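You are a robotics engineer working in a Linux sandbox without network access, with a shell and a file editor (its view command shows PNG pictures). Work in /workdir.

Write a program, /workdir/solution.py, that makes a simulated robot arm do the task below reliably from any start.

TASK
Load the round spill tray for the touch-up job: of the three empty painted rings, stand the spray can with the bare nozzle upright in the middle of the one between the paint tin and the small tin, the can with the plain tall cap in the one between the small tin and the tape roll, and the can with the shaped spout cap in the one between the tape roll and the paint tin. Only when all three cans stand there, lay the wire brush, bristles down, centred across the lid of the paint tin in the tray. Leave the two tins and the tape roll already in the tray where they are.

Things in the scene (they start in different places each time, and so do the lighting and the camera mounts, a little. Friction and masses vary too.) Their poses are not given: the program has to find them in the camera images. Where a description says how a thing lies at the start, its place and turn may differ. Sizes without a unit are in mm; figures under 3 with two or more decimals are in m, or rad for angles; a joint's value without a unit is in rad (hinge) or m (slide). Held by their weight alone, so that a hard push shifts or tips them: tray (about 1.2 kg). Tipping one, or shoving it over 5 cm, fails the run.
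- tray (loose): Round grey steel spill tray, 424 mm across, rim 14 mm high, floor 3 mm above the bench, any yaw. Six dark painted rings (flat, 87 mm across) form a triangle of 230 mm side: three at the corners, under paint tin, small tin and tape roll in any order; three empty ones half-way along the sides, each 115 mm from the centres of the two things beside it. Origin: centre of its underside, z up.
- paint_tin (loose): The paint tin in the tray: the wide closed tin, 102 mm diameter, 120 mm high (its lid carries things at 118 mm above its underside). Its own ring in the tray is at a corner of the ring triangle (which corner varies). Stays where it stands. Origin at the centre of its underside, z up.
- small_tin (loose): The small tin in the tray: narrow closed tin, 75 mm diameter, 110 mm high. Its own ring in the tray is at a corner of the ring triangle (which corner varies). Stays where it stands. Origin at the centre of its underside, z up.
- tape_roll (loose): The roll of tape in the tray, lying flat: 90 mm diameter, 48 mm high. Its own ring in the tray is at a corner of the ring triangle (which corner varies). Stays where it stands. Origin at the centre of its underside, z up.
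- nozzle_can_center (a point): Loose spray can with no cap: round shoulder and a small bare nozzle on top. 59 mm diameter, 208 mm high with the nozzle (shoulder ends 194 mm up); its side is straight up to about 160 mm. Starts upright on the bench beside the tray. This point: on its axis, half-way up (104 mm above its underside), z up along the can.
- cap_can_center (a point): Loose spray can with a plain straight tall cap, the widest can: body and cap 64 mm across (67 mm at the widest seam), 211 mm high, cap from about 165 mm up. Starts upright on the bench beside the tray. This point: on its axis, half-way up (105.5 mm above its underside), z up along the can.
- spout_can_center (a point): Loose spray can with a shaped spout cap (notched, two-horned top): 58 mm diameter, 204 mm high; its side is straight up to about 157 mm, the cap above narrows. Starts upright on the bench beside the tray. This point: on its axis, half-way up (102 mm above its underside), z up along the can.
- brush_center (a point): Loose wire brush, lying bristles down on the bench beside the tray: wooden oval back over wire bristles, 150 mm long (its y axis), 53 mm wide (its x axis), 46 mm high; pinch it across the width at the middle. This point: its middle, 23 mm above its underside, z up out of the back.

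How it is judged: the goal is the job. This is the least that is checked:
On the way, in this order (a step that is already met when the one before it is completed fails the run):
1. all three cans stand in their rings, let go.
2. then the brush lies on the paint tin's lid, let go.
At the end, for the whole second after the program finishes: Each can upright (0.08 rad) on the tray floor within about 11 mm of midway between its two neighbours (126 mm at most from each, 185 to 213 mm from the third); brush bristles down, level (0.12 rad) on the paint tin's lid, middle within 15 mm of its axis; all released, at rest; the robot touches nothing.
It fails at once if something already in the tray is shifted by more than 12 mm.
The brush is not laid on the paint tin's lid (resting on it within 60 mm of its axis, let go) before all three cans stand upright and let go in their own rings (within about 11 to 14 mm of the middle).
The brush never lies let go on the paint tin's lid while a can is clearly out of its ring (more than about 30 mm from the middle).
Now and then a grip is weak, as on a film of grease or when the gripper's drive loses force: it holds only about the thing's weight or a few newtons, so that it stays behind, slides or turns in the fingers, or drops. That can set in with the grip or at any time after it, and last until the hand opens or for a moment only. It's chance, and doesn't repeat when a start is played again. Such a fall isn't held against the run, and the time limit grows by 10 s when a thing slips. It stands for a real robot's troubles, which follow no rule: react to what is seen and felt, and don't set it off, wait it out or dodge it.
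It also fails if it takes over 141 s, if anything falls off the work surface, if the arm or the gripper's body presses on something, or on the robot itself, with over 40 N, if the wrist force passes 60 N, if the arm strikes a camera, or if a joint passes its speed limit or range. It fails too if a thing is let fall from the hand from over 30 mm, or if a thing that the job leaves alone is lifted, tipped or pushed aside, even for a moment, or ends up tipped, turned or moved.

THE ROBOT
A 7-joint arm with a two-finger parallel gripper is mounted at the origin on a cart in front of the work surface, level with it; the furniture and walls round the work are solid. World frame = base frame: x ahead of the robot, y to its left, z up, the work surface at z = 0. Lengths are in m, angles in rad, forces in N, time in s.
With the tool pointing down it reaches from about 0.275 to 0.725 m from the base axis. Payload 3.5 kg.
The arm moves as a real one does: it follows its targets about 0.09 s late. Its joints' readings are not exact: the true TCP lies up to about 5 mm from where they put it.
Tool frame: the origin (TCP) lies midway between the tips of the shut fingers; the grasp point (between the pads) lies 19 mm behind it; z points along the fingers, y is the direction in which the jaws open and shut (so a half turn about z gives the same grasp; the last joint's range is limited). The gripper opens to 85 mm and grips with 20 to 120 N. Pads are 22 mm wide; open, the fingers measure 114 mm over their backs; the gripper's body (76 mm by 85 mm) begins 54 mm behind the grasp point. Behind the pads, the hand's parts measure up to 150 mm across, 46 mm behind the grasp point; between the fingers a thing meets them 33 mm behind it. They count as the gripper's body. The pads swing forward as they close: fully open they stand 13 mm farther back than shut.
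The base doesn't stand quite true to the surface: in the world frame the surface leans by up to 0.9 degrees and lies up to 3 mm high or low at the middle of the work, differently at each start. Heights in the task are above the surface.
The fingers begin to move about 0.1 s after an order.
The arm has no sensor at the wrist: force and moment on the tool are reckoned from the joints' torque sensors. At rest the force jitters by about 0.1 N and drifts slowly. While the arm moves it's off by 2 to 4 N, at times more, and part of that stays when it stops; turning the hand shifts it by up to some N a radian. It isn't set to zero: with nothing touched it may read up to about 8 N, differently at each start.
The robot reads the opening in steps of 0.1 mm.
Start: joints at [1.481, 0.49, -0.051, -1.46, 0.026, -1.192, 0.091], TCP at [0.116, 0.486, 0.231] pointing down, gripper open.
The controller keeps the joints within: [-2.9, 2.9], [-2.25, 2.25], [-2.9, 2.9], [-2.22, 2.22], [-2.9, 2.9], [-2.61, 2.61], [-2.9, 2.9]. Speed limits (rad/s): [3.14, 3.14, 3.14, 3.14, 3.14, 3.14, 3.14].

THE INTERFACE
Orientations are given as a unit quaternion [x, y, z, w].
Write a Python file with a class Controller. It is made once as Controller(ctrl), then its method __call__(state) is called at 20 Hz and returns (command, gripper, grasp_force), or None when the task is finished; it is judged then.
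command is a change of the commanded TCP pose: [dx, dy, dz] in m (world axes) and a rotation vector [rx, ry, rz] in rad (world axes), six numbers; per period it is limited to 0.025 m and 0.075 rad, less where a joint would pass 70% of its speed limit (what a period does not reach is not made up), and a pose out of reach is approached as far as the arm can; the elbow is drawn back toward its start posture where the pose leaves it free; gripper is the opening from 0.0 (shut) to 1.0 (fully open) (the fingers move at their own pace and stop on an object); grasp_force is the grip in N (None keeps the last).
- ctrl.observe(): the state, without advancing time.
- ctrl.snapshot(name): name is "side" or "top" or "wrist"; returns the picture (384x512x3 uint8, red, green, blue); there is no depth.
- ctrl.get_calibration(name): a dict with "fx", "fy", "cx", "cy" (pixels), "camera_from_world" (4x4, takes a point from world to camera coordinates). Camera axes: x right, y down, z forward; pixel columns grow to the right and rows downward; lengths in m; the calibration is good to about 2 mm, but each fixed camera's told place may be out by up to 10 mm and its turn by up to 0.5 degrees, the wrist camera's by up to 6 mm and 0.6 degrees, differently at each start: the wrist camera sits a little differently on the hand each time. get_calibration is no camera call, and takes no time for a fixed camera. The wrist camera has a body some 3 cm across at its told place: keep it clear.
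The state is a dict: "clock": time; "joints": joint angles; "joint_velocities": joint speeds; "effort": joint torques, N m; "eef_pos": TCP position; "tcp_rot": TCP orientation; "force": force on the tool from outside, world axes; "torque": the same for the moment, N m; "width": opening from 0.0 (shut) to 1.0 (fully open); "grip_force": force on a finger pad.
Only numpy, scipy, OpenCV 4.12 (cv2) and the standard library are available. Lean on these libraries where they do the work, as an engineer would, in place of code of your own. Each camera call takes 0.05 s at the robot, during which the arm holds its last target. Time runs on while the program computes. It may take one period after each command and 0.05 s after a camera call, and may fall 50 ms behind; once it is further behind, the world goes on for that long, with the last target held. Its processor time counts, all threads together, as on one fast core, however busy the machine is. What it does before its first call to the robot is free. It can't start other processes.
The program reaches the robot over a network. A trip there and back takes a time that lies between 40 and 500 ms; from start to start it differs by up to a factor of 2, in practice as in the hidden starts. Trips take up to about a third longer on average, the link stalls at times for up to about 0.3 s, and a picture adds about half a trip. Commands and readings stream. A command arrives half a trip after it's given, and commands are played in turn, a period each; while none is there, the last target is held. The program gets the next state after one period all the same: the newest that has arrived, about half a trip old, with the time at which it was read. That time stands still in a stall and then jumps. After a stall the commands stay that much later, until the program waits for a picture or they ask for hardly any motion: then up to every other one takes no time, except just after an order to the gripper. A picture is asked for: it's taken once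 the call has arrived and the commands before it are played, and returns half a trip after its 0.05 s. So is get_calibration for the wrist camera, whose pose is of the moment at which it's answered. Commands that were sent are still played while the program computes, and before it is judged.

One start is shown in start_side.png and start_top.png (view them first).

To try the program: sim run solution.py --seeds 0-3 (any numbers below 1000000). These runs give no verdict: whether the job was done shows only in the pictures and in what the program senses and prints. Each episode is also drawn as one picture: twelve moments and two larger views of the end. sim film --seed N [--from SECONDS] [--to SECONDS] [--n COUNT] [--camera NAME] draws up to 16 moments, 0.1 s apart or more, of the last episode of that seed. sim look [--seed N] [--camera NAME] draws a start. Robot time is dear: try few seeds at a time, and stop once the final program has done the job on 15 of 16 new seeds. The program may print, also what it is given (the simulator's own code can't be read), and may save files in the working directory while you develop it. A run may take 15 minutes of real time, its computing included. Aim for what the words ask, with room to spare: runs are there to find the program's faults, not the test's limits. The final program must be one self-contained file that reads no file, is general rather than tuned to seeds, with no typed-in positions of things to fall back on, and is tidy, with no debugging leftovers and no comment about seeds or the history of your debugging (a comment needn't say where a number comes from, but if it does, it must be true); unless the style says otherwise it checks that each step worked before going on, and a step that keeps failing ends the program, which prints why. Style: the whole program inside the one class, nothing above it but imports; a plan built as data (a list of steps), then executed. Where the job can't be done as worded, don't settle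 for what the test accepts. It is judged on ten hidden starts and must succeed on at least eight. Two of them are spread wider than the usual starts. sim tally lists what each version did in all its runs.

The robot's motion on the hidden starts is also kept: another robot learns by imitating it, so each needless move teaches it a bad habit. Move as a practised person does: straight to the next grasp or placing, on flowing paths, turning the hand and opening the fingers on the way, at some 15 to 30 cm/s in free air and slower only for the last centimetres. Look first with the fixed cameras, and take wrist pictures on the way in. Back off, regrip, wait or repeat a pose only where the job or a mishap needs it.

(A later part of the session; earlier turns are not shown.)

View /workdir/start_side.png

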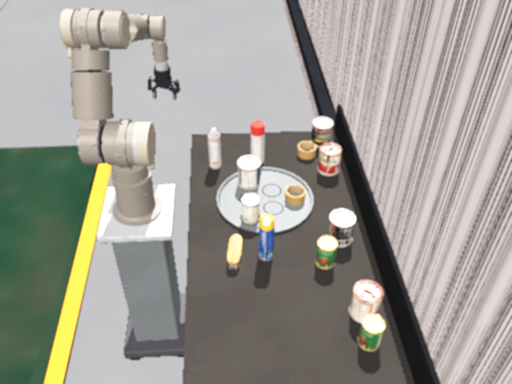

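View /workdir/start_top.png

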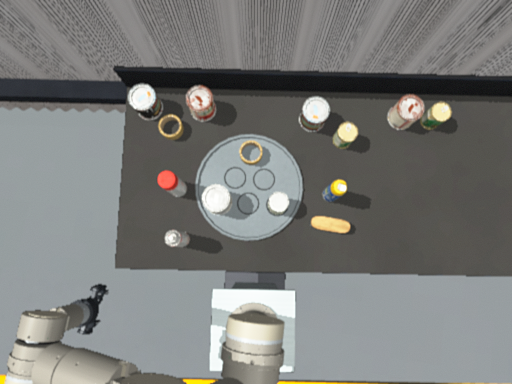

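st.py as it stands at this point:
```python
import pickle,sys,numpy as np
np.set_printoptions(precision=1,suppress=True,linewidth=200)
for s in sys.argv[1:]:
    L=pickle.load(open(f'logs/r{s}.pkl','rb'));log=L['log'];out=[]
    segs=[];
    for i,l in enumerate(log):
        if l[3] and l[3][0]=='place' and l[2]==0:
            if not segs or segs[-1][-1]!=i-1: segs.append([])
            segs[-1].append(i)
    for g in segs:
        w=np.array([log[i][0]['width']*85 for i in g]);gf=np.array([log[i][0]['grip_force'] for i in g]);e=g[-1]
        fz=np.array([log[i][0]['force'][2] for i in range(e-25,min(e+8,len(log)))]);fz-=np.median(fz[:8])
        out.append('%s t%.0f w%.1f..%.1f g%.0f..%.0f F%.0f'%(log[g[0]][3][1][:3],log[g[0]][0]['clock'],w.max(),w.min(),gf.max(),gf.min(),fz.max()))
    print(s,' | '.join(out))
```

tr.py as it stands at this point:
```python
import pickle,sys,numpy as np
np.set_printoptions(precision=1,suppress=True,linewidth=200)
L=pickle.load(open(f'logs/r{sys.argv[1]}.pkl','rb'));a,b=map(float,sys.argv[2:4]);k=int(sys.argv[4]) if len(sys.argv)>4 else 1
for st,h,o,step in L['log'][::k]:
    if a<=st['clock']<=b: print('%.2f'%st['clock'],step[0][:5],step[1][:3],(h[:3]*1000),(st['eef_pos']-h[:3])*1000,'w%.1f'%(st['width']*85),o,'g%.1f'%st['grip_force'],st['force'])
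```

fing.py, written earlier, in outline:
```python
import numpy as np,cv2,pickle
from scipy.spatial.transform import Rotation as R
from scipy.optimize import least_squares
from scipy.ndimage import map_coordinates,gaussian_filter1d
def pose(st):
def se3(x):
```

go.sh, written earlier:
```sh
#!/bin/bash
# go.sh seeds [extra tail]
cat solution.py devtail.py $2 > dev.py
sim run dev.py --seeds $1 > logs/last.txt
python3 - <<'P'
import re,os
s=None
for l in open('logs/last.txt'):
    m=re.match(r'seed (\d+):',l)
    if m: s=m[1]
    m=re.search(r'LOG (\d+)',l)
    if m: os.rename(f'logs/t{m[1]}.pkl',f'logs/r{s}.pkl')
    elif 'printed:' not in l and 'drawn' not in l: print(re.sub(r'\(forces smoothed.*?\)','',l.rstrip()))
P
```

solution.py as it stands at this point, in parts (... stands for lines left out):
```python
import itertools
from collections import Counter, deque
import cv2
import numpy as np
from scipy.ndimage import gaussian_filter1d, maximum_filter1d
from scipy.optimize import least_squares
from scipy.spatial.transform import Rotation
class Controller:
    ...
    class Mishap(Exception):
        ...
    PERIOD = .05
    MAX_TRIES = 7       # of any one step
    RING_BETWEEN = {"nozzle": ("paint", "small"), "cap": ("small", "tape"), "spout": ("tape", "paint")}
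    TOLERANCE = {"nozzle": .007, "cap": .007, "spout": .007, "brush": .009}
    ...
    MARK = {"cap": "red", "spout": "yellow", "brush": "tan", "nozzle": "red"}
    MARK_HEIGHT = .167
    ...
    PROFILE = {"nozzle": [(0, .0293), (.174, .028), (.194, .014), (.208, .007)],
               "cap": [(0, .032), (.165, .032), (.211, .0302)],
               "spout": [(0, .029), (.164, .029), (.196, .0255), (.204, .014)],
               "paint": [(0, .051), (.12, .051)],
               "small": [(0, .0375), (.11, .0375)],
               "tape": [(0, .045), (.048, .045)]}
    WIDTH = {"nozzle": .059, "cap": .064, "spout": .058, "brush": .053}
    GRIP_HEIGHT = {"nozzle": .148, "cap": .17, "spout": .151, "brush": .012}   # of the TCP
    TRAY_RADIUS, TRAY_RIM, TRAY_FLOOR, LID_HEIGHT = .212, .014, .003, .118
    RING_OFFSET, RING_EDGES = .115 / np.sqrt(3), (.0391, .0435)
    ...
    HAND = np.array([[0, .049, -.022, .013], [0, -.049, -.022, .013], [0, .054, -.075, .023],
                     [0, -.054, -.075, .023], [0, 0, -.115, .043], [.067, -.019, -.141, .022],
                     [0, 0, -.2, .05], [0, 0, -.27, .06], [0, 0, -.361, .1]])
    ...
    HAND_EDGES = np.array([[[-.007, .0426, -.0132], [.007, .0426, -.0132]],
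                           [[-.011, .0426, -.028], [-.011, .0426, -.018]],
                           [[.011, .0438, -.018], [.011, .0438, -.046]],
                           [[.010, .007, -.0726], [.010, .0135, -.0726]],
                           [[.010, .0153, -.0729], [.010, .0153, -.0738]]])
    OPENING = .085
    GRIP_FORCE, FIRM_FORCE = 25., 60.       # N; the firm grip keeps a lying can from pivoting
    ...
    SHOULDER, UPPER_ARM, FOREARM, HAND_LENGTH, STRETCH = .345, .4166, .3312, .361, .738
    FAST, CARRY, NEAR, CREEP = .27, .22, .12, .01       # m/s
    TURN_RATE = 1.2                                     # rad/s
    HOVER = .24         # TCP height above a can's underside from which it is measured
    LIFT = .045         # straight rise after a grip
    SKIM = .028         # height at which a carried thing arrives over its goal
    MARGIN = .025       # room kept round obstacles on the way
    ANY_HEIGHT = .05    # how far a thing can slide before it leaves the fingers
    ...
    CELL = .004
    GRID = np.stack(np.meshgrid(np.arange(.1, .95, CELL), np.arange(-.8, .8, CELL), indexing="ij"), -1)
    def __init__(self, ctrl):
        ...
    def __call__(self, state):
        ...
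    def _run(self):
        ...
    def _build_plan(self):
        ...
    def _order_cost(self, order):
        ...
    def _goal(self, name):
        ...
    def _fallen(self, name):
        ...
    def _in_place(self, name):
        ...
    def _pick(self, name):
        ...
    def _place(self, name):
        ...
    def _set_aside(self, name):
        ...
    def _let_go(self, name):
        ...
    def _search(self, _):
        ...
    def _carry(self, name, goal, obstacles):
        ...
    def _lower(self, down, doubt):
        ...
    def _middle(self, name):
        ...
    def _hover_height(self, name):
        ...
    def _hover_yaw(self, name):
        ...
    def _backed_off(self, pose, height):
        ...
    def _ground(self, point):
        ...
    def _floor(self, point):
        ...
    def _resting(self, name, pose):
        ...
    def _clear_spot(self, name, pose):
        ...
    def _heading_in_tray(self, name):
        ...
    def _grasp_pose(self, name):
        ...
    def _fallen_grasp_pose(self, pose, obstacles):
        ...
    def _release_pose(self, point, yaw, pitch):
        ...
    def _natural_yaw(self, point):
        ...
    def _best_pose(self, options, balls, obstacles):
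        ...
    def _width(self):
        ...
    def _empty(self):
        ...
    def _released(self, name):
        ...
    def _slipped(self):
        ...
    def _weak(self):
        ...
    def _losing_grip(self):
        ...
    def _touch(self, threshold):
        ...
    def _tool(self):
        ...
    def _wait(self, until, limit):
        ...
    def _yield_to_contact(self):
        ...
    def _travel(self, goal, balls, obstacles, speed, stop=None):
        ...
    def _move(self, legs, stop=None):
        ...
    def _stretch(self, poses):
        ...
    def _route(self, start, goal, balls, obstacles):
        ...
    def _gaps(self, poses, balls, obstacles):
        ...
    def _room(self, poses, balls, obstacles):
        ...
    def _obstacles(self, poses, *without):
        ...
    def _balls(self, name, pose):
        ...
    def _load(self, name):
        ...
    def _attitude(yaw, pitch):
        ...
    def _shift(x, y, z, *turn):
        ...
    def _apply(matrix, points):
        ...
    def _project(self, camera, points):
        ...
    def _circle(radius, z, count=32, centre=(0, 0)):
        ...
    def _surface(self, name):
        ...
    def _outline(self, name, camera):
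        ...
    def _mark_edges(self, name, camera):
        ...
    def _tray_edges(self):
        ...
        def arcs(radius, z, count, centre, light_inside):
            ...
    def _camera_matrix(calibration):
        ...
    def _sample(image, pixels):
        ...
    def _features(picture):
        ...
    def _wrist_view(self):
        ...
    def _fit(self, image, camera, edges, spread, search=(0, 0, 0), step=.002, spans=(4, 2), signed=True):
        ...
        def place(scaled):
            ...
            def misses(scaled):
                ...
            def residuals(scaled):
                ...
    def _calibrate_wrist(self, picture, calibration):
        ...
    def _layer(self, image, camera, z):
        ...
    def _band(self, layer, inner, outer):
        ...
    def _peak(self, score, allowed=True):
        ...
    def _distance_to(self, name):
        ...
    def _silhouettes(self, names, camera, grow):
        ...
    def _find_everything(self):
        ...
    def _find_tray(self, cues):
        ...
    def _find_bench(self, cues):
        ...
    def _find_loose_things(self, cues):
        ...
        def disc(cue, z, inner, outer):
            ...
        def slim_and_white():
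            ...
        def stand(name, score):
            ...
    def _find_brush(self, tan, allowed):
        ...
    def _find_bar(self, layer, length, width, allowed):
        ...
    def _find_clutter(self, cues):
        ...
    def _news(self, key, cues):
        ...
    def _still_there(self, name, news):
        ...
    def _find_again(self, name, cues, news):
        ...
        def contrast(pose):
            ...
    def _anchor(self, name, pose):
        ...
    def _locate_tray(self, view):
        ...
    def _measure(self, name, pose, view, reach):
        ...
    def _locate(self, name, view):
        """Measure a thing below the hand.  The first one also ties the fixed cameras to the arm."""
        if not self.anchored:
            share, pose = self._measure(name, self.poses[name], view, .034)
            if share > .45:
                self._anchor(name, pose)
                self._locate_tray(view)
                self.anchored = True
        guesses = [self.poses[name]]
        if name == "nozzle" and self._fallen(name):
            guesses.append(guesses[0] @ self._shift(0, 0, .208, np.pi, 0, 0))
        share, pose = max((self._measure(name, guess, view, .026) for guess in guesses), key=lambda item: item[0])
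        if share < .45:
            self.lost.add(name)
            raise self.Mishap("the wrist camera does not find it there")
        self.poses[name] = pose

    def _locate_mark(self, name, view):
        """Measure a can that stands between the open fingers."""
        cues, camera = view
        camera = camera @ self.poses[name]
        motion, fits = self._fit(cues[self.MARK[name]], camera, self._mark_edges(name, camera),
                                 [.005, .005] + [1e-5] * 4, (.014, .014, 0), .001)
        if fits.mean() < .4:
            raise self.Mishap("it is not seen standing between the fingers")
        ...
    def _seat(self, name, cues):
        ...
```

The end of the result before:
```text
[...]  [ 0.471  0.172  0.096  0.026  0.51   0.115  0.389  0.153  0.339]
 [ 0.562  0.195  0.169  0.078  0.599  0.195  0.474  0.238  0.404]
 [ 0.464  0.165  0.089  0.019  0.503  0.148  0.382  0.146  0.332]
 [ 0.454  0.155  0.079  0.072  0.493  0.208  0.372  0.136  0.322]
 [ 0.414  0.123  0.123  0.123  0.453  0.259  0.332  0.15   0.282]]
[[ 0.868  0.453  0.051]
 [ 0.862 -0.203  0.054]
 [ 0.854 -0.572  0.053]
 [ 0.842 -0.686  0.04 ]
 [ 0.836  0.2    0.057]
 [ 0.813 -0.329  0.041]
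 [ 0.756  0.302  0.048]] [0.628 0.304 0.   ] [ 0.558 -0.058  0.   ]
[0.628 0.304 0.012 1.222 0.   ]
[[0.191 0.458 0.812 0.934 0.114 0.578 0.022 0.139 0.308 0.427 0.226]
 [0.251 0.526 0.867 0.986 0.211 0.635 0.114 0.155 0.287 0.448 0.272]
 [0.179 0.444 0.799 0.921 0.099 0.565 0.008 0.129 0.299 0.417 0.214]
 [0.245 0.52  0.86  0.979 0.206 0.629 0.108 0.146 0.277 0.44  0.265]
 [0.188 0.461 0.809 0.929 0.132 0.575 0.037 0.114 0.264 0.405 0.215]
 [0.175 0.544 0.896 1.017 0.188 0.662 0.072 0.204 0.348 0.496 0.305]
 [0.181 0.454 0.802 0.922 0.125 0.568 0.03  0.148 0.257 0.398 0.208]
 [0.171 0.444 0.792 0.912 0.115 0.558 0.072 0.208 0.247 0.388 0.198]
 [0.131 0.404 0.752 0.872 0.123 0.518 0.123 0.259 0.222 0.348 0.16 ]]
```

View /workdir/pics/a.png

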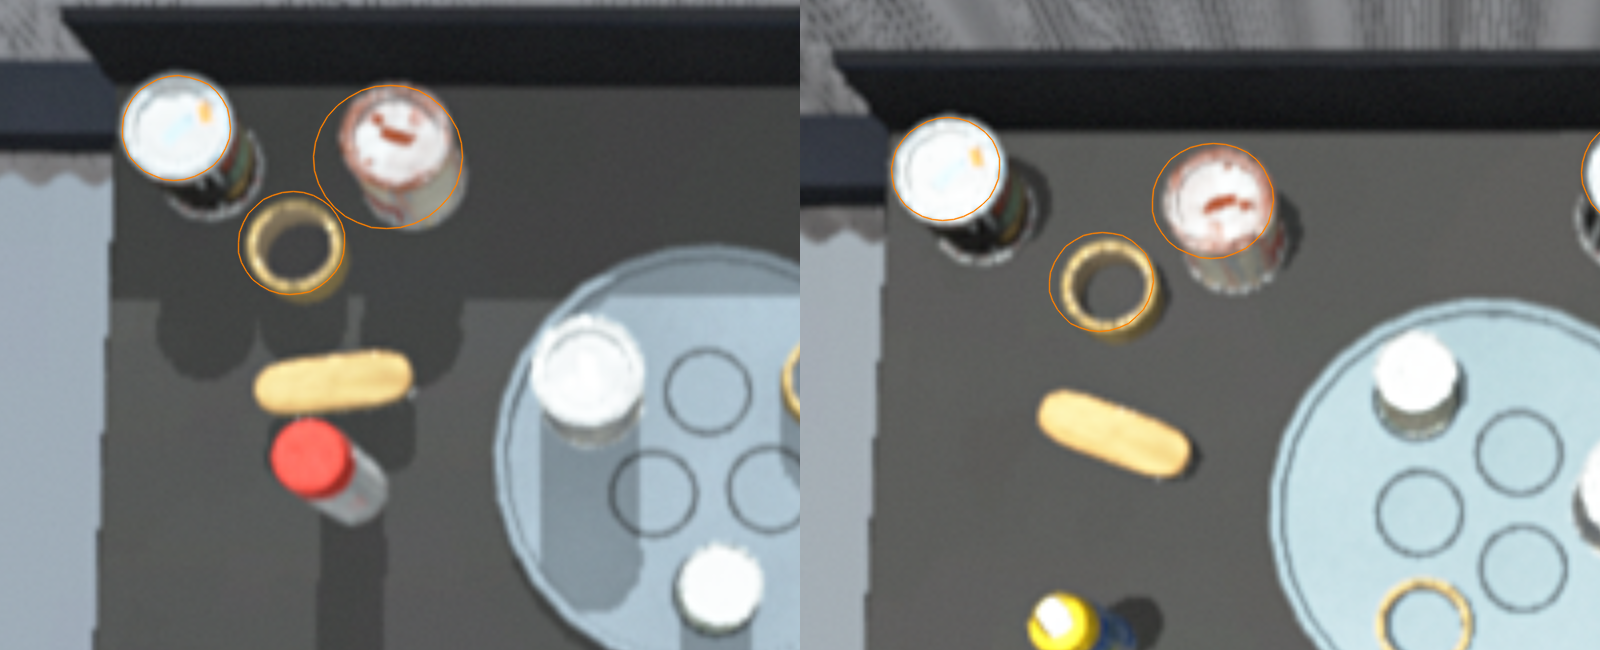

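```bash
cd /workdir && ./go.sh 47; ./go.sh 76; ./go.sh 63; cat knock2.py
```

```text
seed 47: ran (44.63 s, 0.21 s of it while the program computed)
  peaks : {'wrist_N': 19.66, 'joint_speed': 0.3}
        cap doubt 50.0 dz 1.7 off [-1.   0.6 -0. ] fit 1.00
        cap doubt 50.0 dz 1.7 off [-1.   0.6 -0. ] fit 1.00
    15.7 s, place nozzle: it slipped in the fingers
        nozzle doubt 0.1 dz -1.1 off [-0.4  0.1 -0. ] fit 0.93
        nozzle doubt 0.1 dz -1.1 off [-0.4  0.1 -0. ] fit 0.93
        spout doubt 0.3 dz 1.9 off [-4.6  1.2  0. ] fit 1.00
        spout doubt 0.3 dz 1.9 off [-4.6  1.2  0. ] fit 1.00
        brush doubt 0.5 dz 0.5 off [-2.6 -0.8 -2. ] fit 0.94
    Done: the three cans stand in their rings and the brush lies on the paint tin.
1 run
seed 76: ran (38.28 s, 0.23 s of it while the program computed)
  peaks : {'wrist_N': 19.1, 'joint_speed': 0.38}
        cap doubt 0.4 dz 1.4 off [-3.4 -5.1  0. ] fit 1.00
        cap doubt 0.4 dz 1.4 off [-3.4 -5.1  0. ] fit 1.00
        spout doubt 0.1 dz 0.2 off [ 0.3 -2.8  0. ] fit 1.00
        spout doubt 0.1 dz 0.2 off [ 0.3 -2.8  0. ] fit 1.00
        nozzle doubt 0.3 dz 0.9 off [-1.9 -1.8  0. ] fit 0.80
        nozzle doubt 0.3 dz 0.9 off [-1.9 -1.8  0. ] fit 0.80
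        brush doubt 0.6 dz 1.2 off [ 0.8 -1.3 -1.7] fit 1.00
    Done: the three cans stand in their rings and the brush lies on the paint tin.
1 run
seed 63: ran (40.02 s, 0.27 s of it while the program computed)
  peaks : {'wrist_N': 13.38, 'joint_speed': 0.3}
        spout doubt 0.1 dz -0.8 off [ 0.3 -2.6  0. ] fit 1.00
        spout doubt 0.1 dz -0.8 off [ 0.3 -2.6  0. ] fit 1.00
        nozzle doubt 0.2 dz 3.6 off [-2.1 -1.5  0. ] fit 0.93
        nozzle doubt 0.2 dz 3.6 off [-2.1 -1.5  0. ] fit 0.93
        cap doubt 0.1 dz -1.2 off [ 1.7  2.5 -0. ] fit 1.00
        cap doubt 0.1 dz -1.2 off [ 1.7  2.5 -0. ] fit 1.00
        brush doubt 0.4 dz -0.7 off [-2.7 -2.3 -2.6] fit 1.00
    Done: the three cans stand in their rings and the brush lies on the paint tin.
1 run

_Dev = Controller
class Controller(_Dev):
    knocked = None
    def _carry(s, name, goal, obstacles):
        rng = np.random.default_rng(int(abs(s.poses['tray'][0, 3]) * 1e5))
        if s.knocked is None:
            s.knocked = name
            p = s.poses[name][:2, 3].copy(); best = None
            for a in rng.uniform(0, 2 * np.pi, 60):
                d = np.array([np.cos(a), np.sin(a)]); pts = p + np.outer([-.07, .06, .12, .18, .24], d)
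                ob = s._obstacles({k: v for k, v in s.poses.items() if k != name and (k != 'tray' or not TRAY)})
                gap = (np.linalg.norm(pts[:, None] - ob[:, :2], axis=-1) - ob[:, 2]).min()
                ij = np.clip(((pts - s.GRID[0, 0]) / s.CELL).astype(int), 0, [210, 399])
                intray = np.linalg.norm(pts[-2] - s.poses['tray'][:2, 3]) < .2
                if gap > .045 and s.edge_distance[ij[1:, 0], ij[1:, 1]].min() > .08 and .3 < np.linalg.norm(pts[3]) < .68 and intray == TRAY: best = d; break
            if best is None: print('no room'); s.knocked = None; yield from _Dev._carry(s, name, goal, obstacles); return
            yield from s._let_go(name); yaw = s.hand[3]
            yield from s._move([(s.retreat, .2), (np.r_[p - .065 * d, .25, yaw, 0], .2)]); s.opening = 0.; yield from s._wait(s._empty, 1)
            yield from s._move([(np.r_[p - .065 * d, .175, yaw, 0], .2), (np.r_[p + .04 * d, .175, yaw, 0], .12), (np.r_[p + .04 * d, .25, yaw, 0], .2)])
            print('knocked', name, p.round(2), d.round(2))
            raise s.Mishap('TEST')
        yield from _Dev._carry(s, name, goal, obstacles)
    def _place(s, n):
        yield from _Dev._place(s, n)
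        if s.knocked: s.plan.clear()
TRAY = True
```

```bash
cd /workdir && cat zoom.py; python3 zoom.py 76 47 44; python3 st.py 47 76; python3 tr.py 47 4 9.5 3
```

View /workdir/pics/a.png

```text
import pickle,numpy as np,cv2,sys
from solution import Controller as C
from fing import pose
np.set_printoptions(precision=1,suppress=True,linewidth=200)
c=C(None);rows=[]
for s in sys.argv[1:]:
    L=pickle.load(open(f'logs/r{s}.pkl','rb'));row=[]
    for i,p in enumerate(L['pics']):
        if p['cam']=='wrist' and p['step'] and p['step'][0]=='place' and not p['held'] and p['step'][1]!='brush':
            n=p['step'][1];c.poses=p['poses'];g=c._goal(n);T=pose(p['st']);cam=p['cams']['wrist']@np.linalg.inv(T)@g
            h=L['pics'][i-1]['held']['pose'];m=[f for f in L['fits'] if f[0]==i][-1][3]
            ct=(np.linalg.inv(T)@p['poses'][n]@m@[0,0,.16,1])[:3]
            print(s,n,'held@grip',(h@[0,0,.16,1])[:2]*1000,'bottom',h[:2,3]*1000,'goal bottom',(np.linalg.inv(T)@g)[:2,3]*1000,'goal top',(np.linalg.inv(T)@g@[0,0,.16,1])[:2]*1000,'mark',ct[:2]*1000)
            u=np.int32(c._project(cam,np.zeros(3)));k=3.5;im=cv2.resize(p['im'][u[1]-55:u[1]+65,u[0]-65:u[0]+65,::-1],None,fx=k,fy=k,interpolation=cv2.INTER_CUBIC)
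            for r,col in((.0413,(0,255,0)),(c.PROFILE[n][0][1],(0,0,255))):
                for q in c._project(cam,c._circle(r,0,40)): cv2.circle(im,tuple(np.int32((q-u+[65.5,55.5])*k)),1,col,-1)
            row.append(im)
    rows.append(np.hstack(row[:3]))
cv2.imwrite('pics/a.png',np.vstack(rows))
76 cap held@grip [-0.1 -0.7] bottom [-0.1 -0.6] goal bottom [ 0.2 -1.8] goal top [-0.2 -2.5] mark [-2.5  3.3]
76 spout held@grip [-0.5 -0.3] bottom [0.  0.1] goal bottom [0.7 0.4] goal top [ 0.4 -0.6] mark [0.9 2.1]
76 nozzle held@grip [-0.2 -0.5] bottom [0.8 0.2] goal bottom [0.7 0.1] goal top [-0.2 -0.4] mark [-0.9  2. ]
47 cap held@grip [-0.3  0.7] bottom [-0.5  0.7] goal bottom [-0.1  1. ] goal top [0.1 0.4] mark [-0.7 -0.5]
47 nozzle held@grip [ 0.2 -0. ] bottom [ 0.2 -0. ] goal bottom [ 0.3 -0.3] goal top [ 0.8 -1.7] mark [ 0.4 -2. ]
47 spout held@grip [0.  0.1] bottom [0.7 1.2] goal bottom [0. 3.] goal top [0.8 2. ] mark [-3.4 -0.2]
44 spout held@grip [ 0.4 -0.4] bottom [ 0.5 -0.4] goal bottom [ 0.4 -0.8] goal top [ 0.4 -2.2] mark [-1.9 -0.5]
44 nozzle held@grip [-0.6 -0.5] bottom [0.3 0.7] goal bottom [-0.1  0.8] goal top [-0.4 -1.3] mark [1.8 1.3]
44 cap held@grip [-0.3 -0.1] bottom [-1.7  1.5] goal bottom [-2.1  0.8] goal top [-2.7 -1.4] mark [ 1.  -1.1]
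47 cap t4 w60.4..59.7 g34..26 F20 | noz t14 w55.3..54.7 g27..6 F1 | noz t19 w54.7..54.6 g28..25 F10 | spo t28 w54.7..54.5 g28..25 F20 | bru t38 w49.2..49.2 g27..26 F22
76 cap t5 w60.4..60.3 g28..27 F21 | spo t13 w55.0..55.0 g28..27 F11 | noz t22 w55.0..55.0 g28..27 F14 | bru t31 w49.1..49.1 g28..27 F22
4.29 place cap [459.3 379.  168.2] [-0.  -0.  -0.6] w60.4 0.0 g27.9 [-3.4  0.9  2. ]
4.44 place cap [459.3 379.  175.6] [-0.   0.1 -7.9] w60.4 0.0 g27.6 [-3.4  0.9 -0.2]
4.58 place cap [459.3 379.  191.6] [ -1.7  -0.8 -21.1] w60.4 0.0 g27.6 [-3.9  1.3 -3.8]
4.73 place cap [460.8 376.6 211.5] [ -2.3   1.8 -25.8] w60.3 0.0 g27.6 [-2.9  1.5 -3.1]
4.88 place cap [466.9 367.5 236.8] [ -7.2  11.  -32. ] w59.7 0.0 g32.6 [-3.6  0.8 -2.8]
4.92 place cap [475.7 354.2 265.3] [-15.7  23.1 -55.2] w59.7 0.0 g32.6 [-4.1  1.4 -2.8]
5.18 place cap [485.2 339.8 292.2] [-16.6  26.6 -50.6] w59.7 0.0 g32.5 [-2.8  3.9 -4.5]
5.33 place cap [498.6 319.7 307.4] [-23.6  33.2 -41.4] w59.7 0.0 g32.6 [-2.6  1.8 -2. ]
5.48 place cap [516.1 293.4 309.8] [-30.3  45.7 -15.5] w59.7 0.0 g32.6 [-4.1  2.8 -1.9]
5.64 place cap [534.3 265.9 309.8] [-33.7  51.6  -0.9] w59.7 0.0 g32.5 [-3.3  2.3 -1.1]
5.78 place cap [552.6 238.4 309.8] [-35.4  54.    1.8] w59.7 0.0 g32.6 [-3.6  2.7 -1.1]
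5.94 place cap [570.9 210.9 309.8] [-34.3  51.5   1.3] w59.7 0.0 g32.5 [-4.3  2.2 -3. ]
6.08 place cap [588.  185.  307.6] [-34.3  51.1   3.4] w59.7 0.0 g32.5 [-4.2  2.  -1.3]
6.24 place cap [598.5 169.3 291.8] [-25.5  37.7  19.2] w59.7 0.0 g32.5 [-4.7  4.  -1.9]
6.38 place cap [601.8 164.4 261.6] [-12.3  18.3  46.7] w59.7 0.0 g32.6 [-3.8  2.2 -0.2]
6.53 place cap [603.7 161.5 229.6] [-2.8  6.8 62.2] w59.7 0.0 g32.6 [-2.   2.1  0.2]
6.69 place cap [604.7 159.9 208. ] [-2.1  4.8 50.2] w59.7 0.0 g32.6 [-3.3  1.6  1.1]
6.83 place cap [604.9 159.7 202.9] [-1.2  2.7 25.2] w59.7 0.0 g32.5 [-3.   0.4 -1.3]
7.22 place cap [605.2 159.4 203.1] [-0.1  0.  -0.3] w59.7 0.0 g32.6 [-4.   2.2  0.8]
7.38 place cap [605.2 159.3 202.2] [-0.3  0.4  0.2] w59.7 0.0 g32.5 [-4.   1.7  1.3]
7.53 place cap [605.2 159.1 200.2] [-0.4  0.6  1.7] w59.7 0.0 g32.5 [-3.9  2.1  0.7]
7.68 place cap [605.2 158.9 198. ] [-0.3  0.6  3.3] w59.7 0.0 g32.5 [-3.6  1.9  1.4]
7.83 place cap [605.2 158.7 195.8] [-0.4  0.6  3.5] w59.7 0.0 g32.5 [-3.3  2.3  0. ]
7.98 place cap [605.2 158.5 193.5] [-0.3  0.6  3.5] w59.7 0.0 g32.5 [-3.2  2.5  0.4]
8.12 place cap [605.2 158.3 191.3] [-0.3  0.6  3.9] w59.7 0.0 g32.5 [-3.7  1.5  0.3]
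8.28 place cap [605.2 158.1 189. ] [-0.2  0.7  4.2] w59.7 0.0 g32.5 [-3.6  1.1  0.7]
8.43 place cap [605.2 157.8 186.8] [-0.1  0.7  4.6] w59.7 0.0 g32.5 [-3.7  1.1  0.4]
8.58 place cap [605.2 157.6 184.6] [-0.2  0.7  4. ] w59.7 0.0 g32.5 [-2.9  1.1  0. ]
8.73 place cap [605.3 157.4 182.3] [-0.3  0.6  3.5] w59.7 0.0 g32.5 [-2.6  0.3 -0.1]
8.88 place cap [605.3 157.2 180.1] [-0.3  0.6  3.6] w59.7 0.0 g32.5 [-3.2  0.4 -0.6]
9.03 place cap [605.3 157.  177.8] [-0.3  0.6  3.4] w59.7 0.0 g32.5 [-2.9  1.1 -1. ]
9.18 place cap [605.3 156.8 175.6] [-0.4  0.6  3.4] w59.7 0.0 g32.5 [-2.8  0.9 -0.8]
9.32 place cap [605.3 156.5 173.4] [-0.4  0.6  3.5] w59.7 0.0 g32.5 [-3.1  1.5 -0.9]
9.47 place cap [605.3 156.4 171.5] [-0.4  0.6  3.1] w59.7 0.0 g32.5 [-2.8  1.3 -0.8]
```

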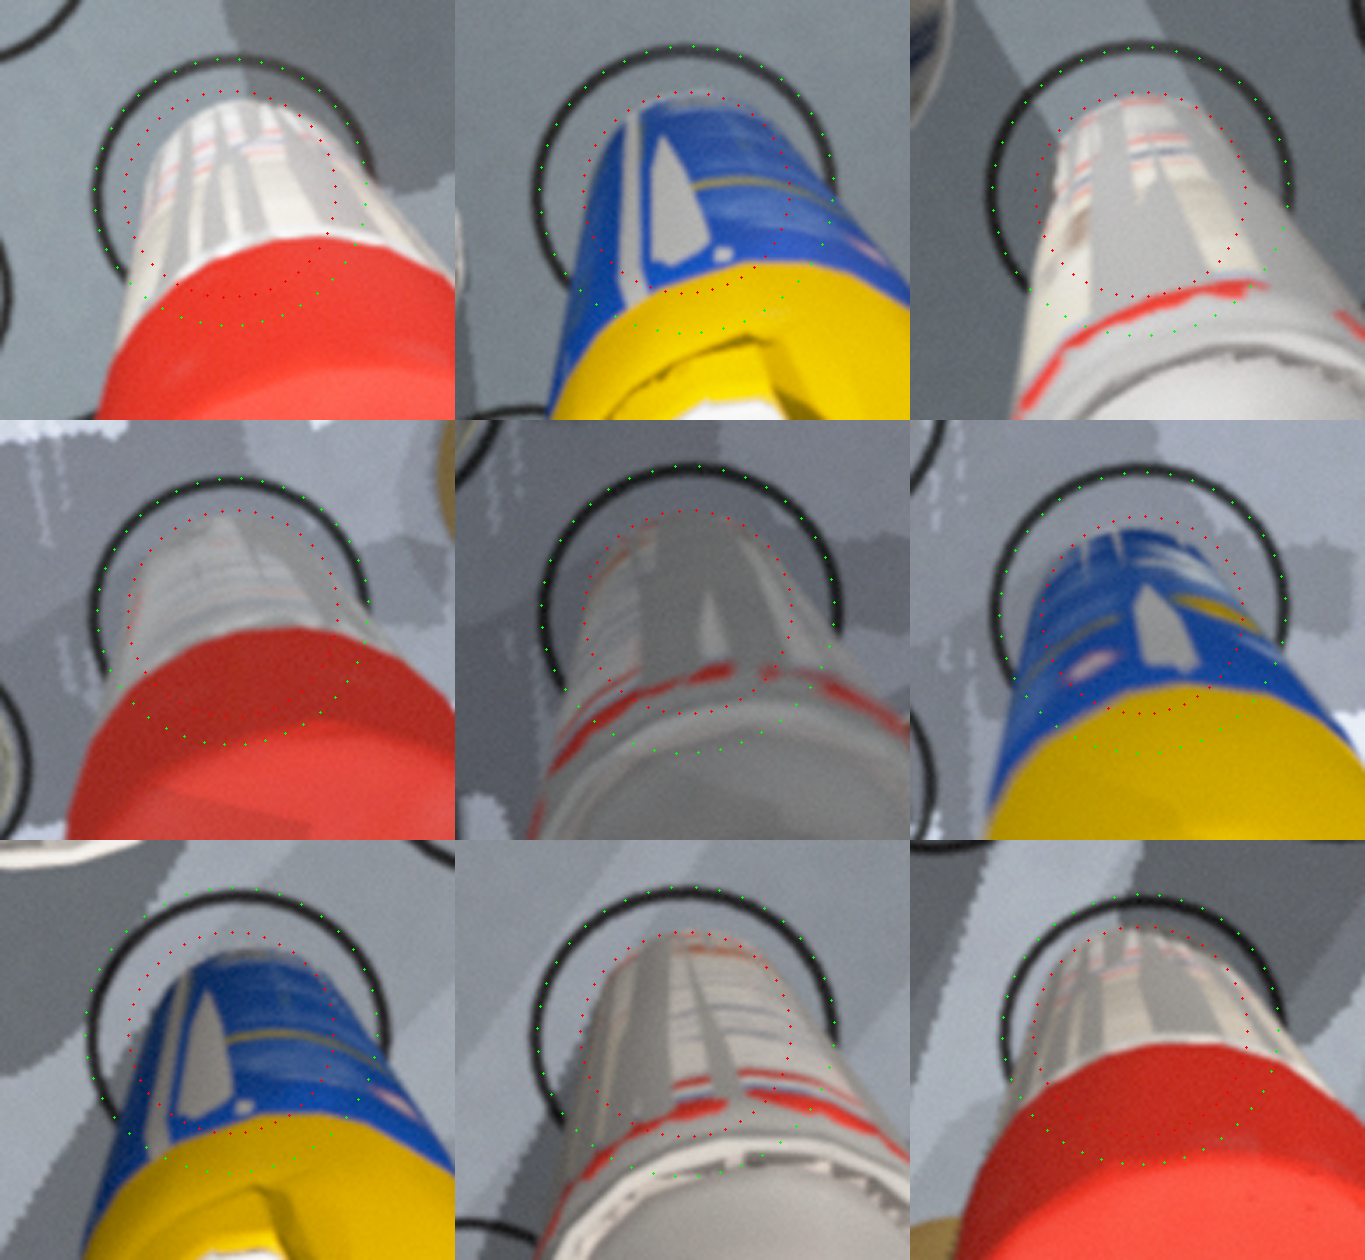

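```bash
cd /workdir && ./go.sh 2 knock.py; ./go.sh 10 knock2.py
```

```text
seed 2: ran (42.4 s, 0.46 s of it while the program computed)
  peaks : {'wrist_N': 37.88, 'joint_speed': 0.39}
    knocked spout [0.41 0.3 ] [ 1.   -0.04]
    8.8 s, place spout: TEST
    10.3 s, pick spout: the wrist camera does not find it there
      found {'cap': ([0.55, -0.307, 0.102], [-0.0, -0.0, 1.0]), 'spout': ([0.544, 0.292, 0.029], [1.0, -0.2, 0.0]), 'brush': ([0.557, 0.425, 0.023], [-0.0, -0.0, 1.0]), 'nozzle': ([0.31, -0.299, 0.102], [-0.0, -0.0, 1.0])}
      aside spout [ 0.54  0.29  0.02 -0.09  0.  ]
      aside spout [ 0.41  0.35  0.02 -0.8   0.79]
        spout doubt 0.1 dz -1.1 off [ 0.7 -3.8 -0. ] fit 1.00
        spout doubt 0.1 dz -1.1 off [ 0.7 -3.8 -0. ] fit 1.00
    Done: the three cans stand in their rings and the brush lies on the paint tin.
1 run
seed 10: ran (46.33 s, 0.42 s of it while the program computed)
  peaks : {'wrist_N': 14.56, 'joint_speed': 0.4}
    knocked nozzle [0.49 0.25] [ 0.29 -0.96]
    9.3 s, place nozzle: TEST
    11.0 s, pick nozzle: the wrist camera does not find it there
      found {'cap': ([0.639, -0.299, 0.105], [0.0, 0.0, 1.0]), 'spout': ([0.551, 0.324, 0.105], [0.0, 0.0, 1.0]), 'brush': ([0.499, -0.356, 0.025], [0.0, 0.0, 1.0]), 'nozzle': ([0.512, 0.124, 0.034], [-0.2, 1.0, 0.0])}
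      aside nozzle [0.5  0.18 0.02 1.79 0.  ]
      aside nozzle [ 0.28 -0.47  0.02  0.76 -0.79]
        nozzle doubt 0.0 dz 2.1 off [ 0.9 -4.6  0. ] fit 0.93
        nozzle doubt 0.0 dz 2.1 off [ 0.9 -4.6  0. ] fit 0.93
    Done: the three cans stand in their rings and the brush lies on the paint tin.
1 run
```

```bash
cd /workdir && python3 - <<'P'
import pickle,glob,numpy as np
from solution import Controller as C
from fing import pose
c=C(None);r=[]
for f in glob.glob('logs/r*.pkl'):
    L=pickle.load(open(f,'rb'));P=L['pics']
    for i,p in enumerate(P[:-1]):
        if p['cam']=='wrist' and p['step'] and p['step'][1]=='brush' and p['st']['width']>.9:
            cam=p['cams']['wrist']@np.linalg.inv(pose(p['st']))@P[i+1]['poses']['brush']
            cu=c._features(p['im']);px=c._project(cam,c._circle(.012,.046))
            r.append((round(float(np.median(c._sample(cu['tan'],px))),3),f[6:-4],p['step'][0]))
r.sort();print(len(r),r[:8],r[-2:])
P
```

```text
44 [(0.028, '26', 'pick'), (0.149, '19', 'place'), (0.158, '16', 'pick'), (0.158, '47', 'place'), (0.163, '13', 'place'), (0.17, '24', 'pick'), (0.172, '12', 'place'), (0.172, '46', 'pick')] [(0.289, '17', 'pick'), (0.298, '23', 'pick')]
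```

```bash
cd /workdir && python3 - <<'P'
import pickle,glob,numpy as np,cv2
from solution import Controller as C
from fing import pose
c=C(None);ims=[]
L=pickle.load(open('logs/r26.pkl','rb'));P=L['pics']
for i,p in enumerate(P[:-1]):
    if p['cam']=='wrist' and p['step'] and p['step'][1]=='brush':
        cam=p['cams']['wrist']@np.linalg.inv(pose(p['st']))@P[i+1]['poses']['brush'];im=p['im'][:,:,::-1].copy()
        px=c._project(cam,c._circle(.012,.046));print(p['st']['clock'],p['st']['width'],np.median(c._sample(c._features(p['im'])['tan'],px)))
        for q in px: cv2.circle(im,tuple(np.int32(q)),1,(0,0,255))
        ims.append(im)
cv2.imwrite('pics/a.png',np.hstack(ims[:4]))
P
```

View /workdir/pics/a.png

```text
31.9583 0.9998360655737705 0.027843133
33.9 0.5766744730679156 0.25409544
36.4167 0.5766744730679156 0.19305456
38.9167 0.9998360655737705 0.18789217
```

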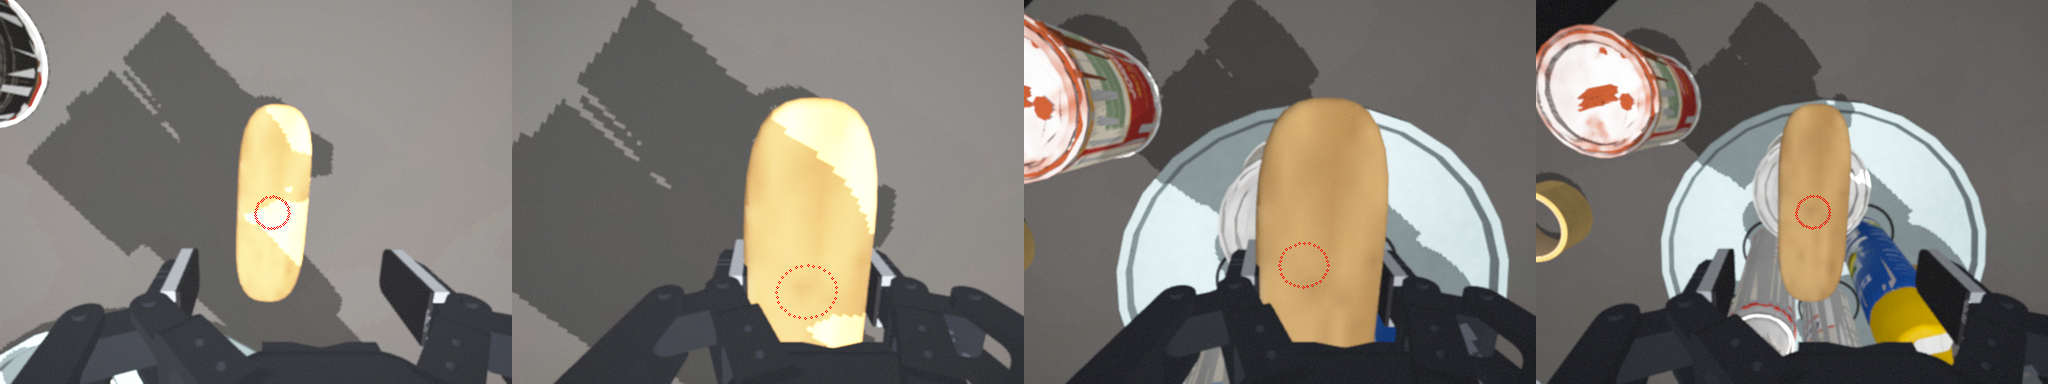

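```bash
cd /workdir && python3 - <<'P'
exec(open('ed.py').read())
r1('''            raise self.Mishap("the wrist camera does not find it there")
        self.poses[name] = pose
''','''            raise self.Mishap("the wrist camera does not find it there")
        self.poses[name] = pose
        if name == "brush" and self._wood_share(view) < .6:
            raise self.Mishap("it does not lie bristles down")

    def _wood_share(self, view):
        """How much of the brush's upper side shows as wood, which glare may bleach to white."""
        cues, camera = view
        pixels = self._project(camera @ self.poses["brush"], self._circle(.012, .046) * [1, 4, 1])
        return np.mean((self._sample(cues["tan"], pixels) > .04) | (self._sample(cues["white"], pixels) > .7))
''')
save()
P
python3 - <<'P'
import pickle,glob,numpy as np
from solution import Controller as C
from fing import pose
c=C(None);r=[]
for f in glob.glob('logs/r*.pkl'):
    L=pickle.load(open(f,'rb'));P=L['pics']
    for i,p in enumerate(P[:-1]):
        if p['cam']=='wrist' and p['step'] and p['step'][1]=='brush' and p['st']['width']>.9:
            c.poses=P[i+1]['poses']
            r.append(c._wood_share((c._features(p['im']),p['cams']['wrist']@np.linalg.inv(pose(p['st'])))))
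print(len(r),sorted(r)[:5])
P
awk 'length>120' solution.py; python3 -m pyflakes solution.py 2>&1 | head; md5sum solution.py; sim run solution.py --seeds 100-103 | sed 's/(forces.*limit)//'
```

```text
44 [np.float64(1.0), np.float64(1.0), np.float64(1.0), np.float64(1.0), np.float64(1.0)]
e0d6ac22774bfdc3f914c9df3cc9dab9  solution.py
seed 100: ran (39.03 s, 0.22 s of it while the program computed)
  peaks : {'wrist_N': 11.97, 'joint_speed': 0.24}
  printed:
    Done: the three cans stand in their rings and the brush lies on the paint tin.
seed 101: ran (45.22 s, 0.2 s of it while the program computed)
  peaks : {'wrist_N': 23.43, 'joint_speed': 0.31}
  printed:
    34.2 s, place brush: it slipped in the fingers
    Done: the three cans stand in their rings and the brush lies on the paint tin.
seed 102: ran (40.58 s, 0.37 s of it while the program computed)
  peaks : {'wrist_N': 18.88, 'joint_speed': 0.31}
  printed:
    Done: the three cans stand in their rings and the brush lies on the paint tin.
seed 103: ran (43.02 s, 0.23 s of it while the program computed)
  peaks : {'wrist_N': 33.7, 'joint_speed': 0.23}
  printed:
    4.8 s, pick cap: no sound grip: 60 mm, 11 N
    Done: the three cans stand in their rings and the brush lies on the paint tin.
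seed 100 drawn, picture: /workdir/pics/film_141_100.png
seed 101 drawn, picture: /workdir/pics/film_141_101.png
seed 102 drawn, picture: /workdir/pics/film_141_102.png
seed 103 drawn, picture: /workdir/pics/film_141_103.png
4 run
```

View /workdir/pics/film_141_101.png

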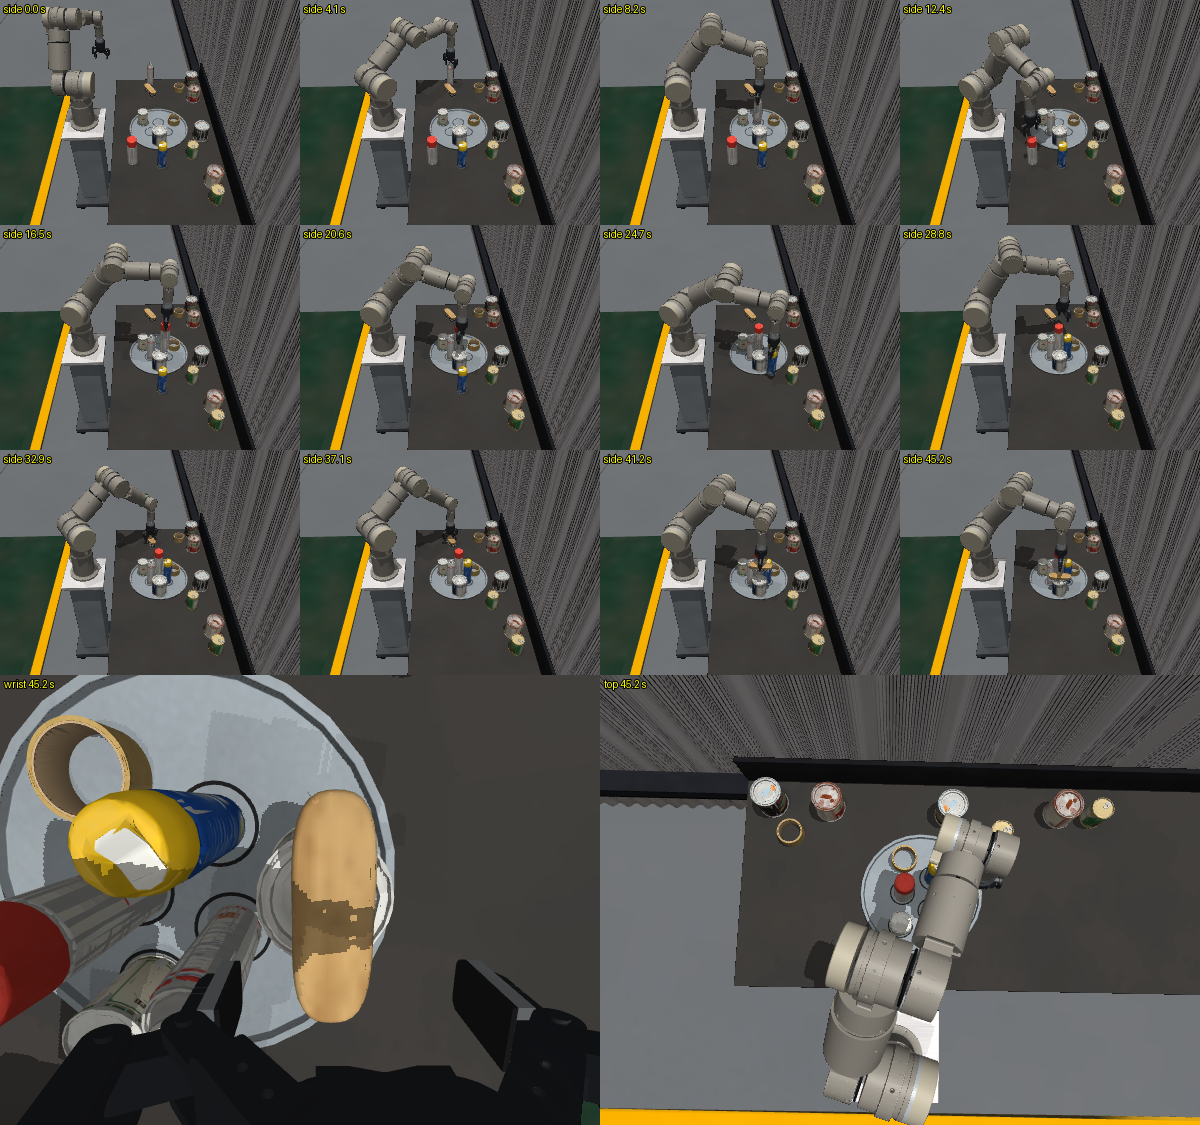

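```bash
cd /workdir && sim run solution.py --seeds 104-109 | sed 's/(forces.*limit)//' | grep -v -e drawn -e printed:
```

```text
seed 104: ran (37.09 s, 0.24 s of it while the program computed)
  peaks : {'wrist_N': 22.69, 'joint_speed': 0.29}
    Done: the three cans stand in their rings and the brush lies on the paint tin.
seed 105: ran (48.39 s, 0.2 s of it while the program computed)
  peaks : {'wrist_N': 22.34, 'joint_speed': 0.26}
    6.5 s, place cap: it slipped in the fingers
    37.0 s, place brush: it slipped in the fingers
    Done: the three cans stand in their rings and the brush lies on the paint tin.
seed 106: ran (44.85 s, 0.22 s of it while the program computed)
  peaks : {'wrist_N': 19.95, 'joint_speed': 0.32}
    25.6 s, place cap: it slipped in the fingers
    Done: the three cans stand in their rings and the brush lies on the paint tin.
seed 107: ran (38.33 s, 0.23 s of it while the program computed)
  peaks : {'wrist_N': 14.13, 'joint_speed': 0.28}
    Done: the three cans stand in their rings and the brush lies on the paint tin.
seed 108: ran (41.03 s, 0.37 s of it while the program computed)
  peaks : {'wrist_N': 20.54, 'joint_speed': 0.3}
    Done: the three cans stand in their rings and the brush lies on the paint tin.
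seed 109: ran (41.9 s, 0.16 s of it while the program computed)
  peaks : {'wrist_N': 19.58, 'joint_speed': 0.26}
    Done: the three cans stand in their rings and the brush lies on the paint tin.
6 run
```

```bash
cd /workdir && sim run solution.py --seeds 110-115 | sed 's/(forces.*limit)//' | grep -v -e drawn -e printed:; sim tally | tail -4; python3 - <<'P'
import cv2,glob,numpy as np
ims=[]
for s in range(100,116):
    im=cv2.imread(sorted(glob.glob(f'pics/film_*_{s}.png'))[-1]);a=cv2.resize(im[675:,:600],(480,360));cv2.putText(a,str(s),(400,30),0,1,(0,255,255),2);ims.append(a)
cv2.imwrite('pics/a.png',np.vstack([np.hstack(ims[i:i+4]) for i in range(0,16,4)]))
P
```

View /workdir/pics/a.png

```text
seed 110: ran (41.48 s, 0.22 s of it while the program computed)
  peaks : {'wrist_N': 31.36, 'joint_speed': 0.26}
    Done: the three cans stand in their rings and the brush lies on the paint tin.
seed 111: ran (38.02 s, 0.23 s of it while the program computed)
  peaks : {'wrist_N': 18.69, 'joint_speed': 0.29}
    Done: the three cans stand in their rings and the brush lies on the paint tin.
seed 112: ran (39.77 s, 0.2 s of it while the program computed)
  peaks : {'wrist_N': 25.74, 'joint_speed': 0.27}
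    Done: the three cans stand in their rings and the brush lies on the paint tin.
seed 113: ran (38.13 s, 0.26 s of it while the program computed)
  peaks : {'wrist_N': 20.23, 'joint_speed': 0.26}
    Done: the three cans stand in their rings and the brush lies on the paint tin.
seed 114: ran (40.02 s, 0.15 s of it while the program computed)
  peaks : {'wrist_N': 26.39, 'joint_speed': 0.28}
    Done: the three cans stand in their rings and the brush lies on the paint tin.
seed 115: ran (37.72 s, 0.23 s of it while the program computed)
  peaks : {'wrist_N': 18.12, 'joint_speed': 0.28}
    Done: the three cans stand in their rings and the brush lies on the paint tin.
6 run
version 11, dev.py: 3 runs, on seeds 47,63,76; peak wrist force 20 N, highest fall 0 mm, largest shift of a thing to be left alone 0 mm
version 12, dev.py: 1 runs, on seeds 2; peak wrist force 38 N, highest fall 30 mm, largest shift of a thing to be left alone 0 mm
version 13, dev.py: 1 runs, on seeds 10; peak wrist force 15 N, highest fall 7 mm, largest shift of a thing to be left alone 0 mm
version 14, solution.py as it stands: 16 runs, on seeds 100-115; peak wrist force 34 N, highest fall 0 mm, largest shift of a thing to be left alone 0 mm
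```

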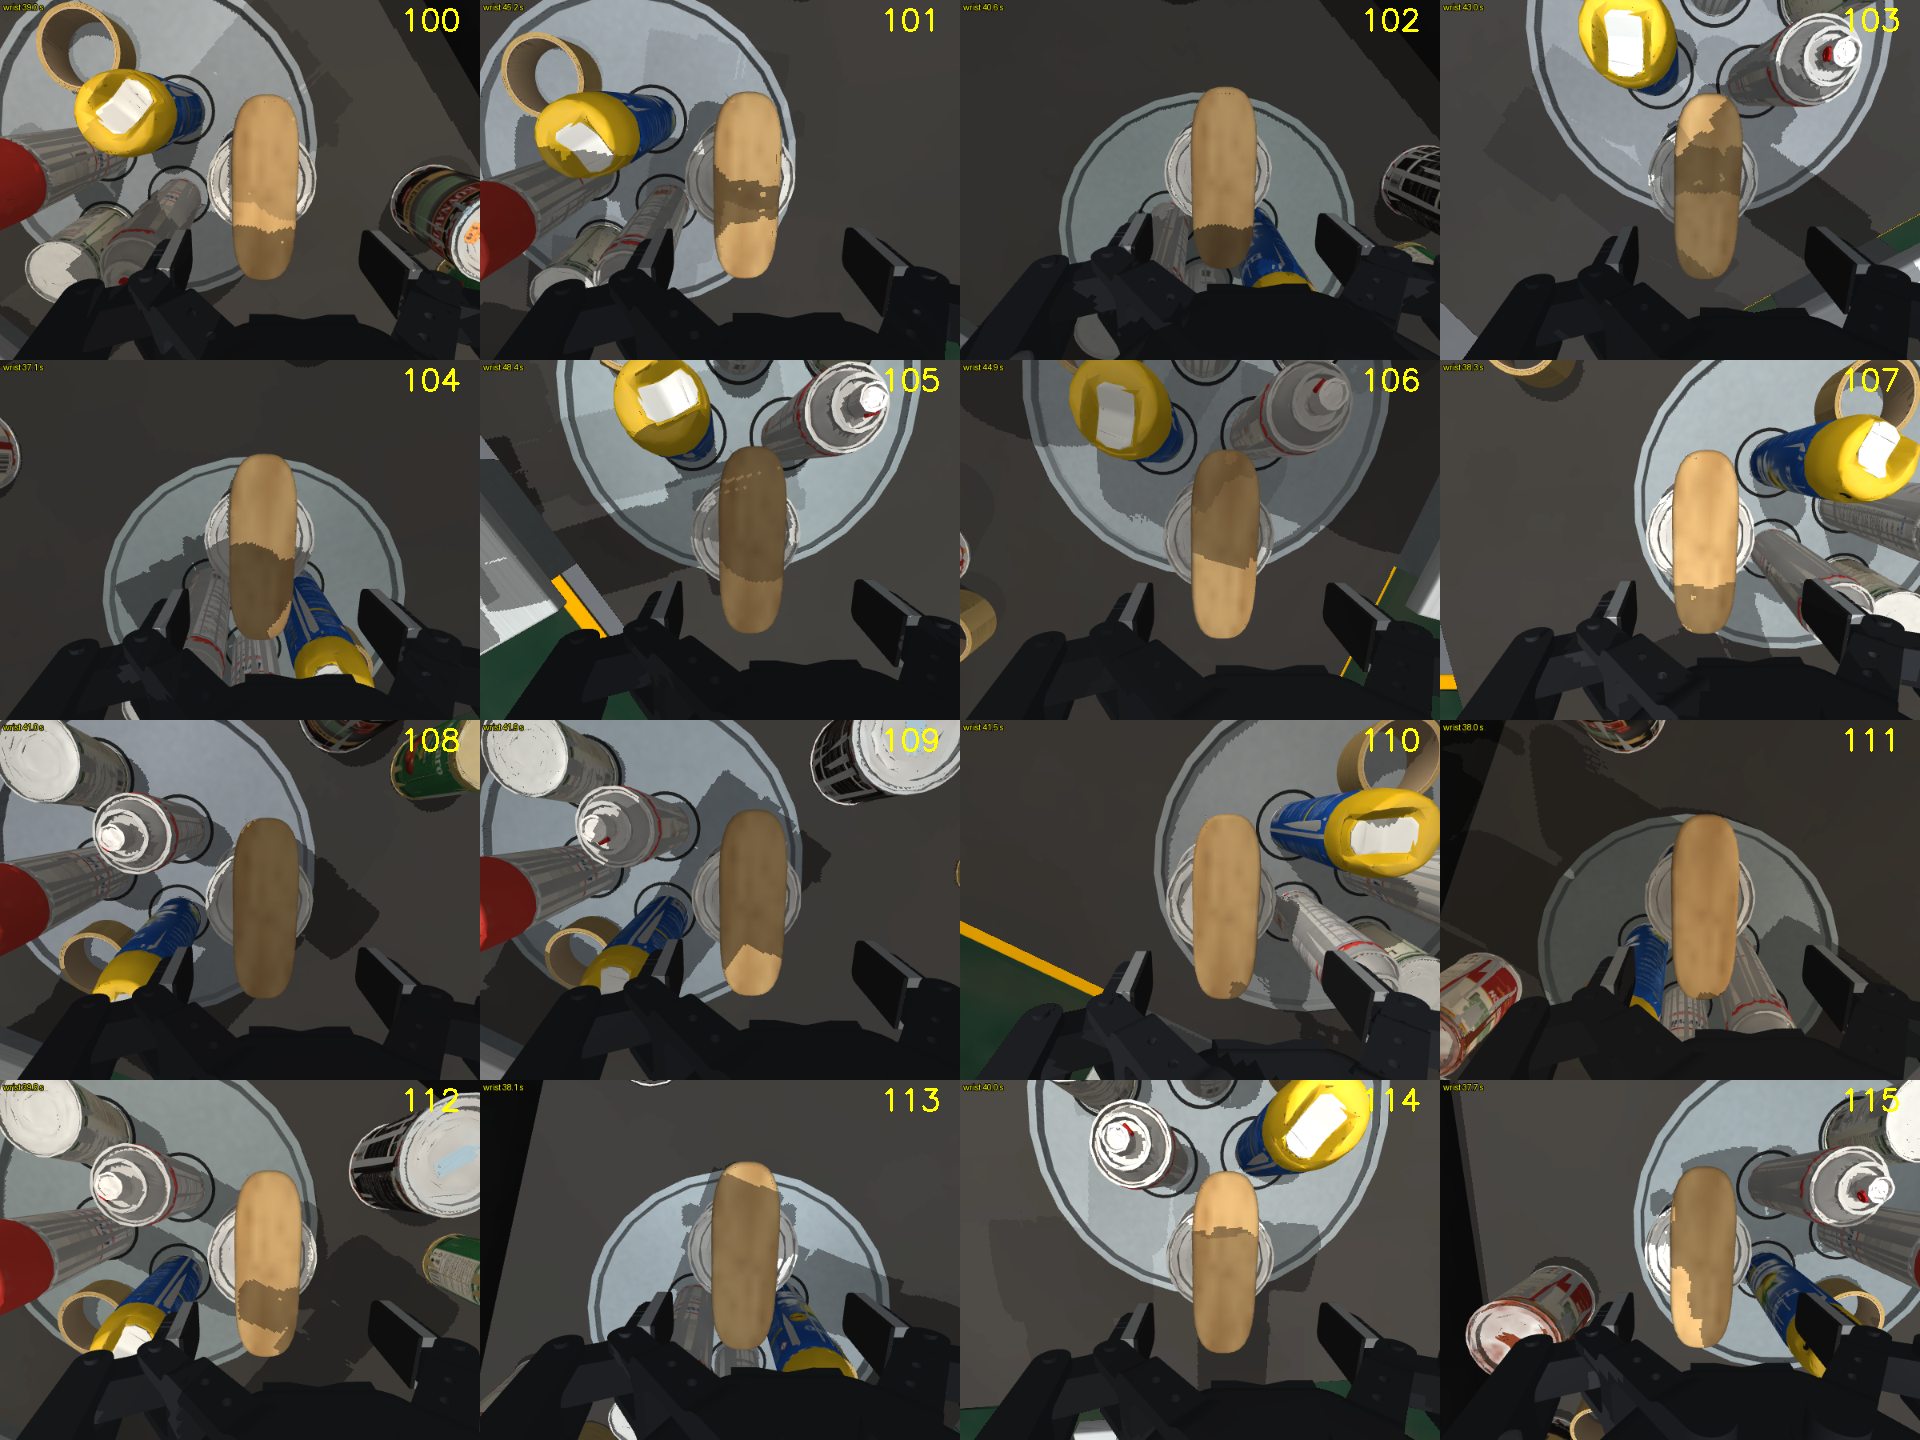

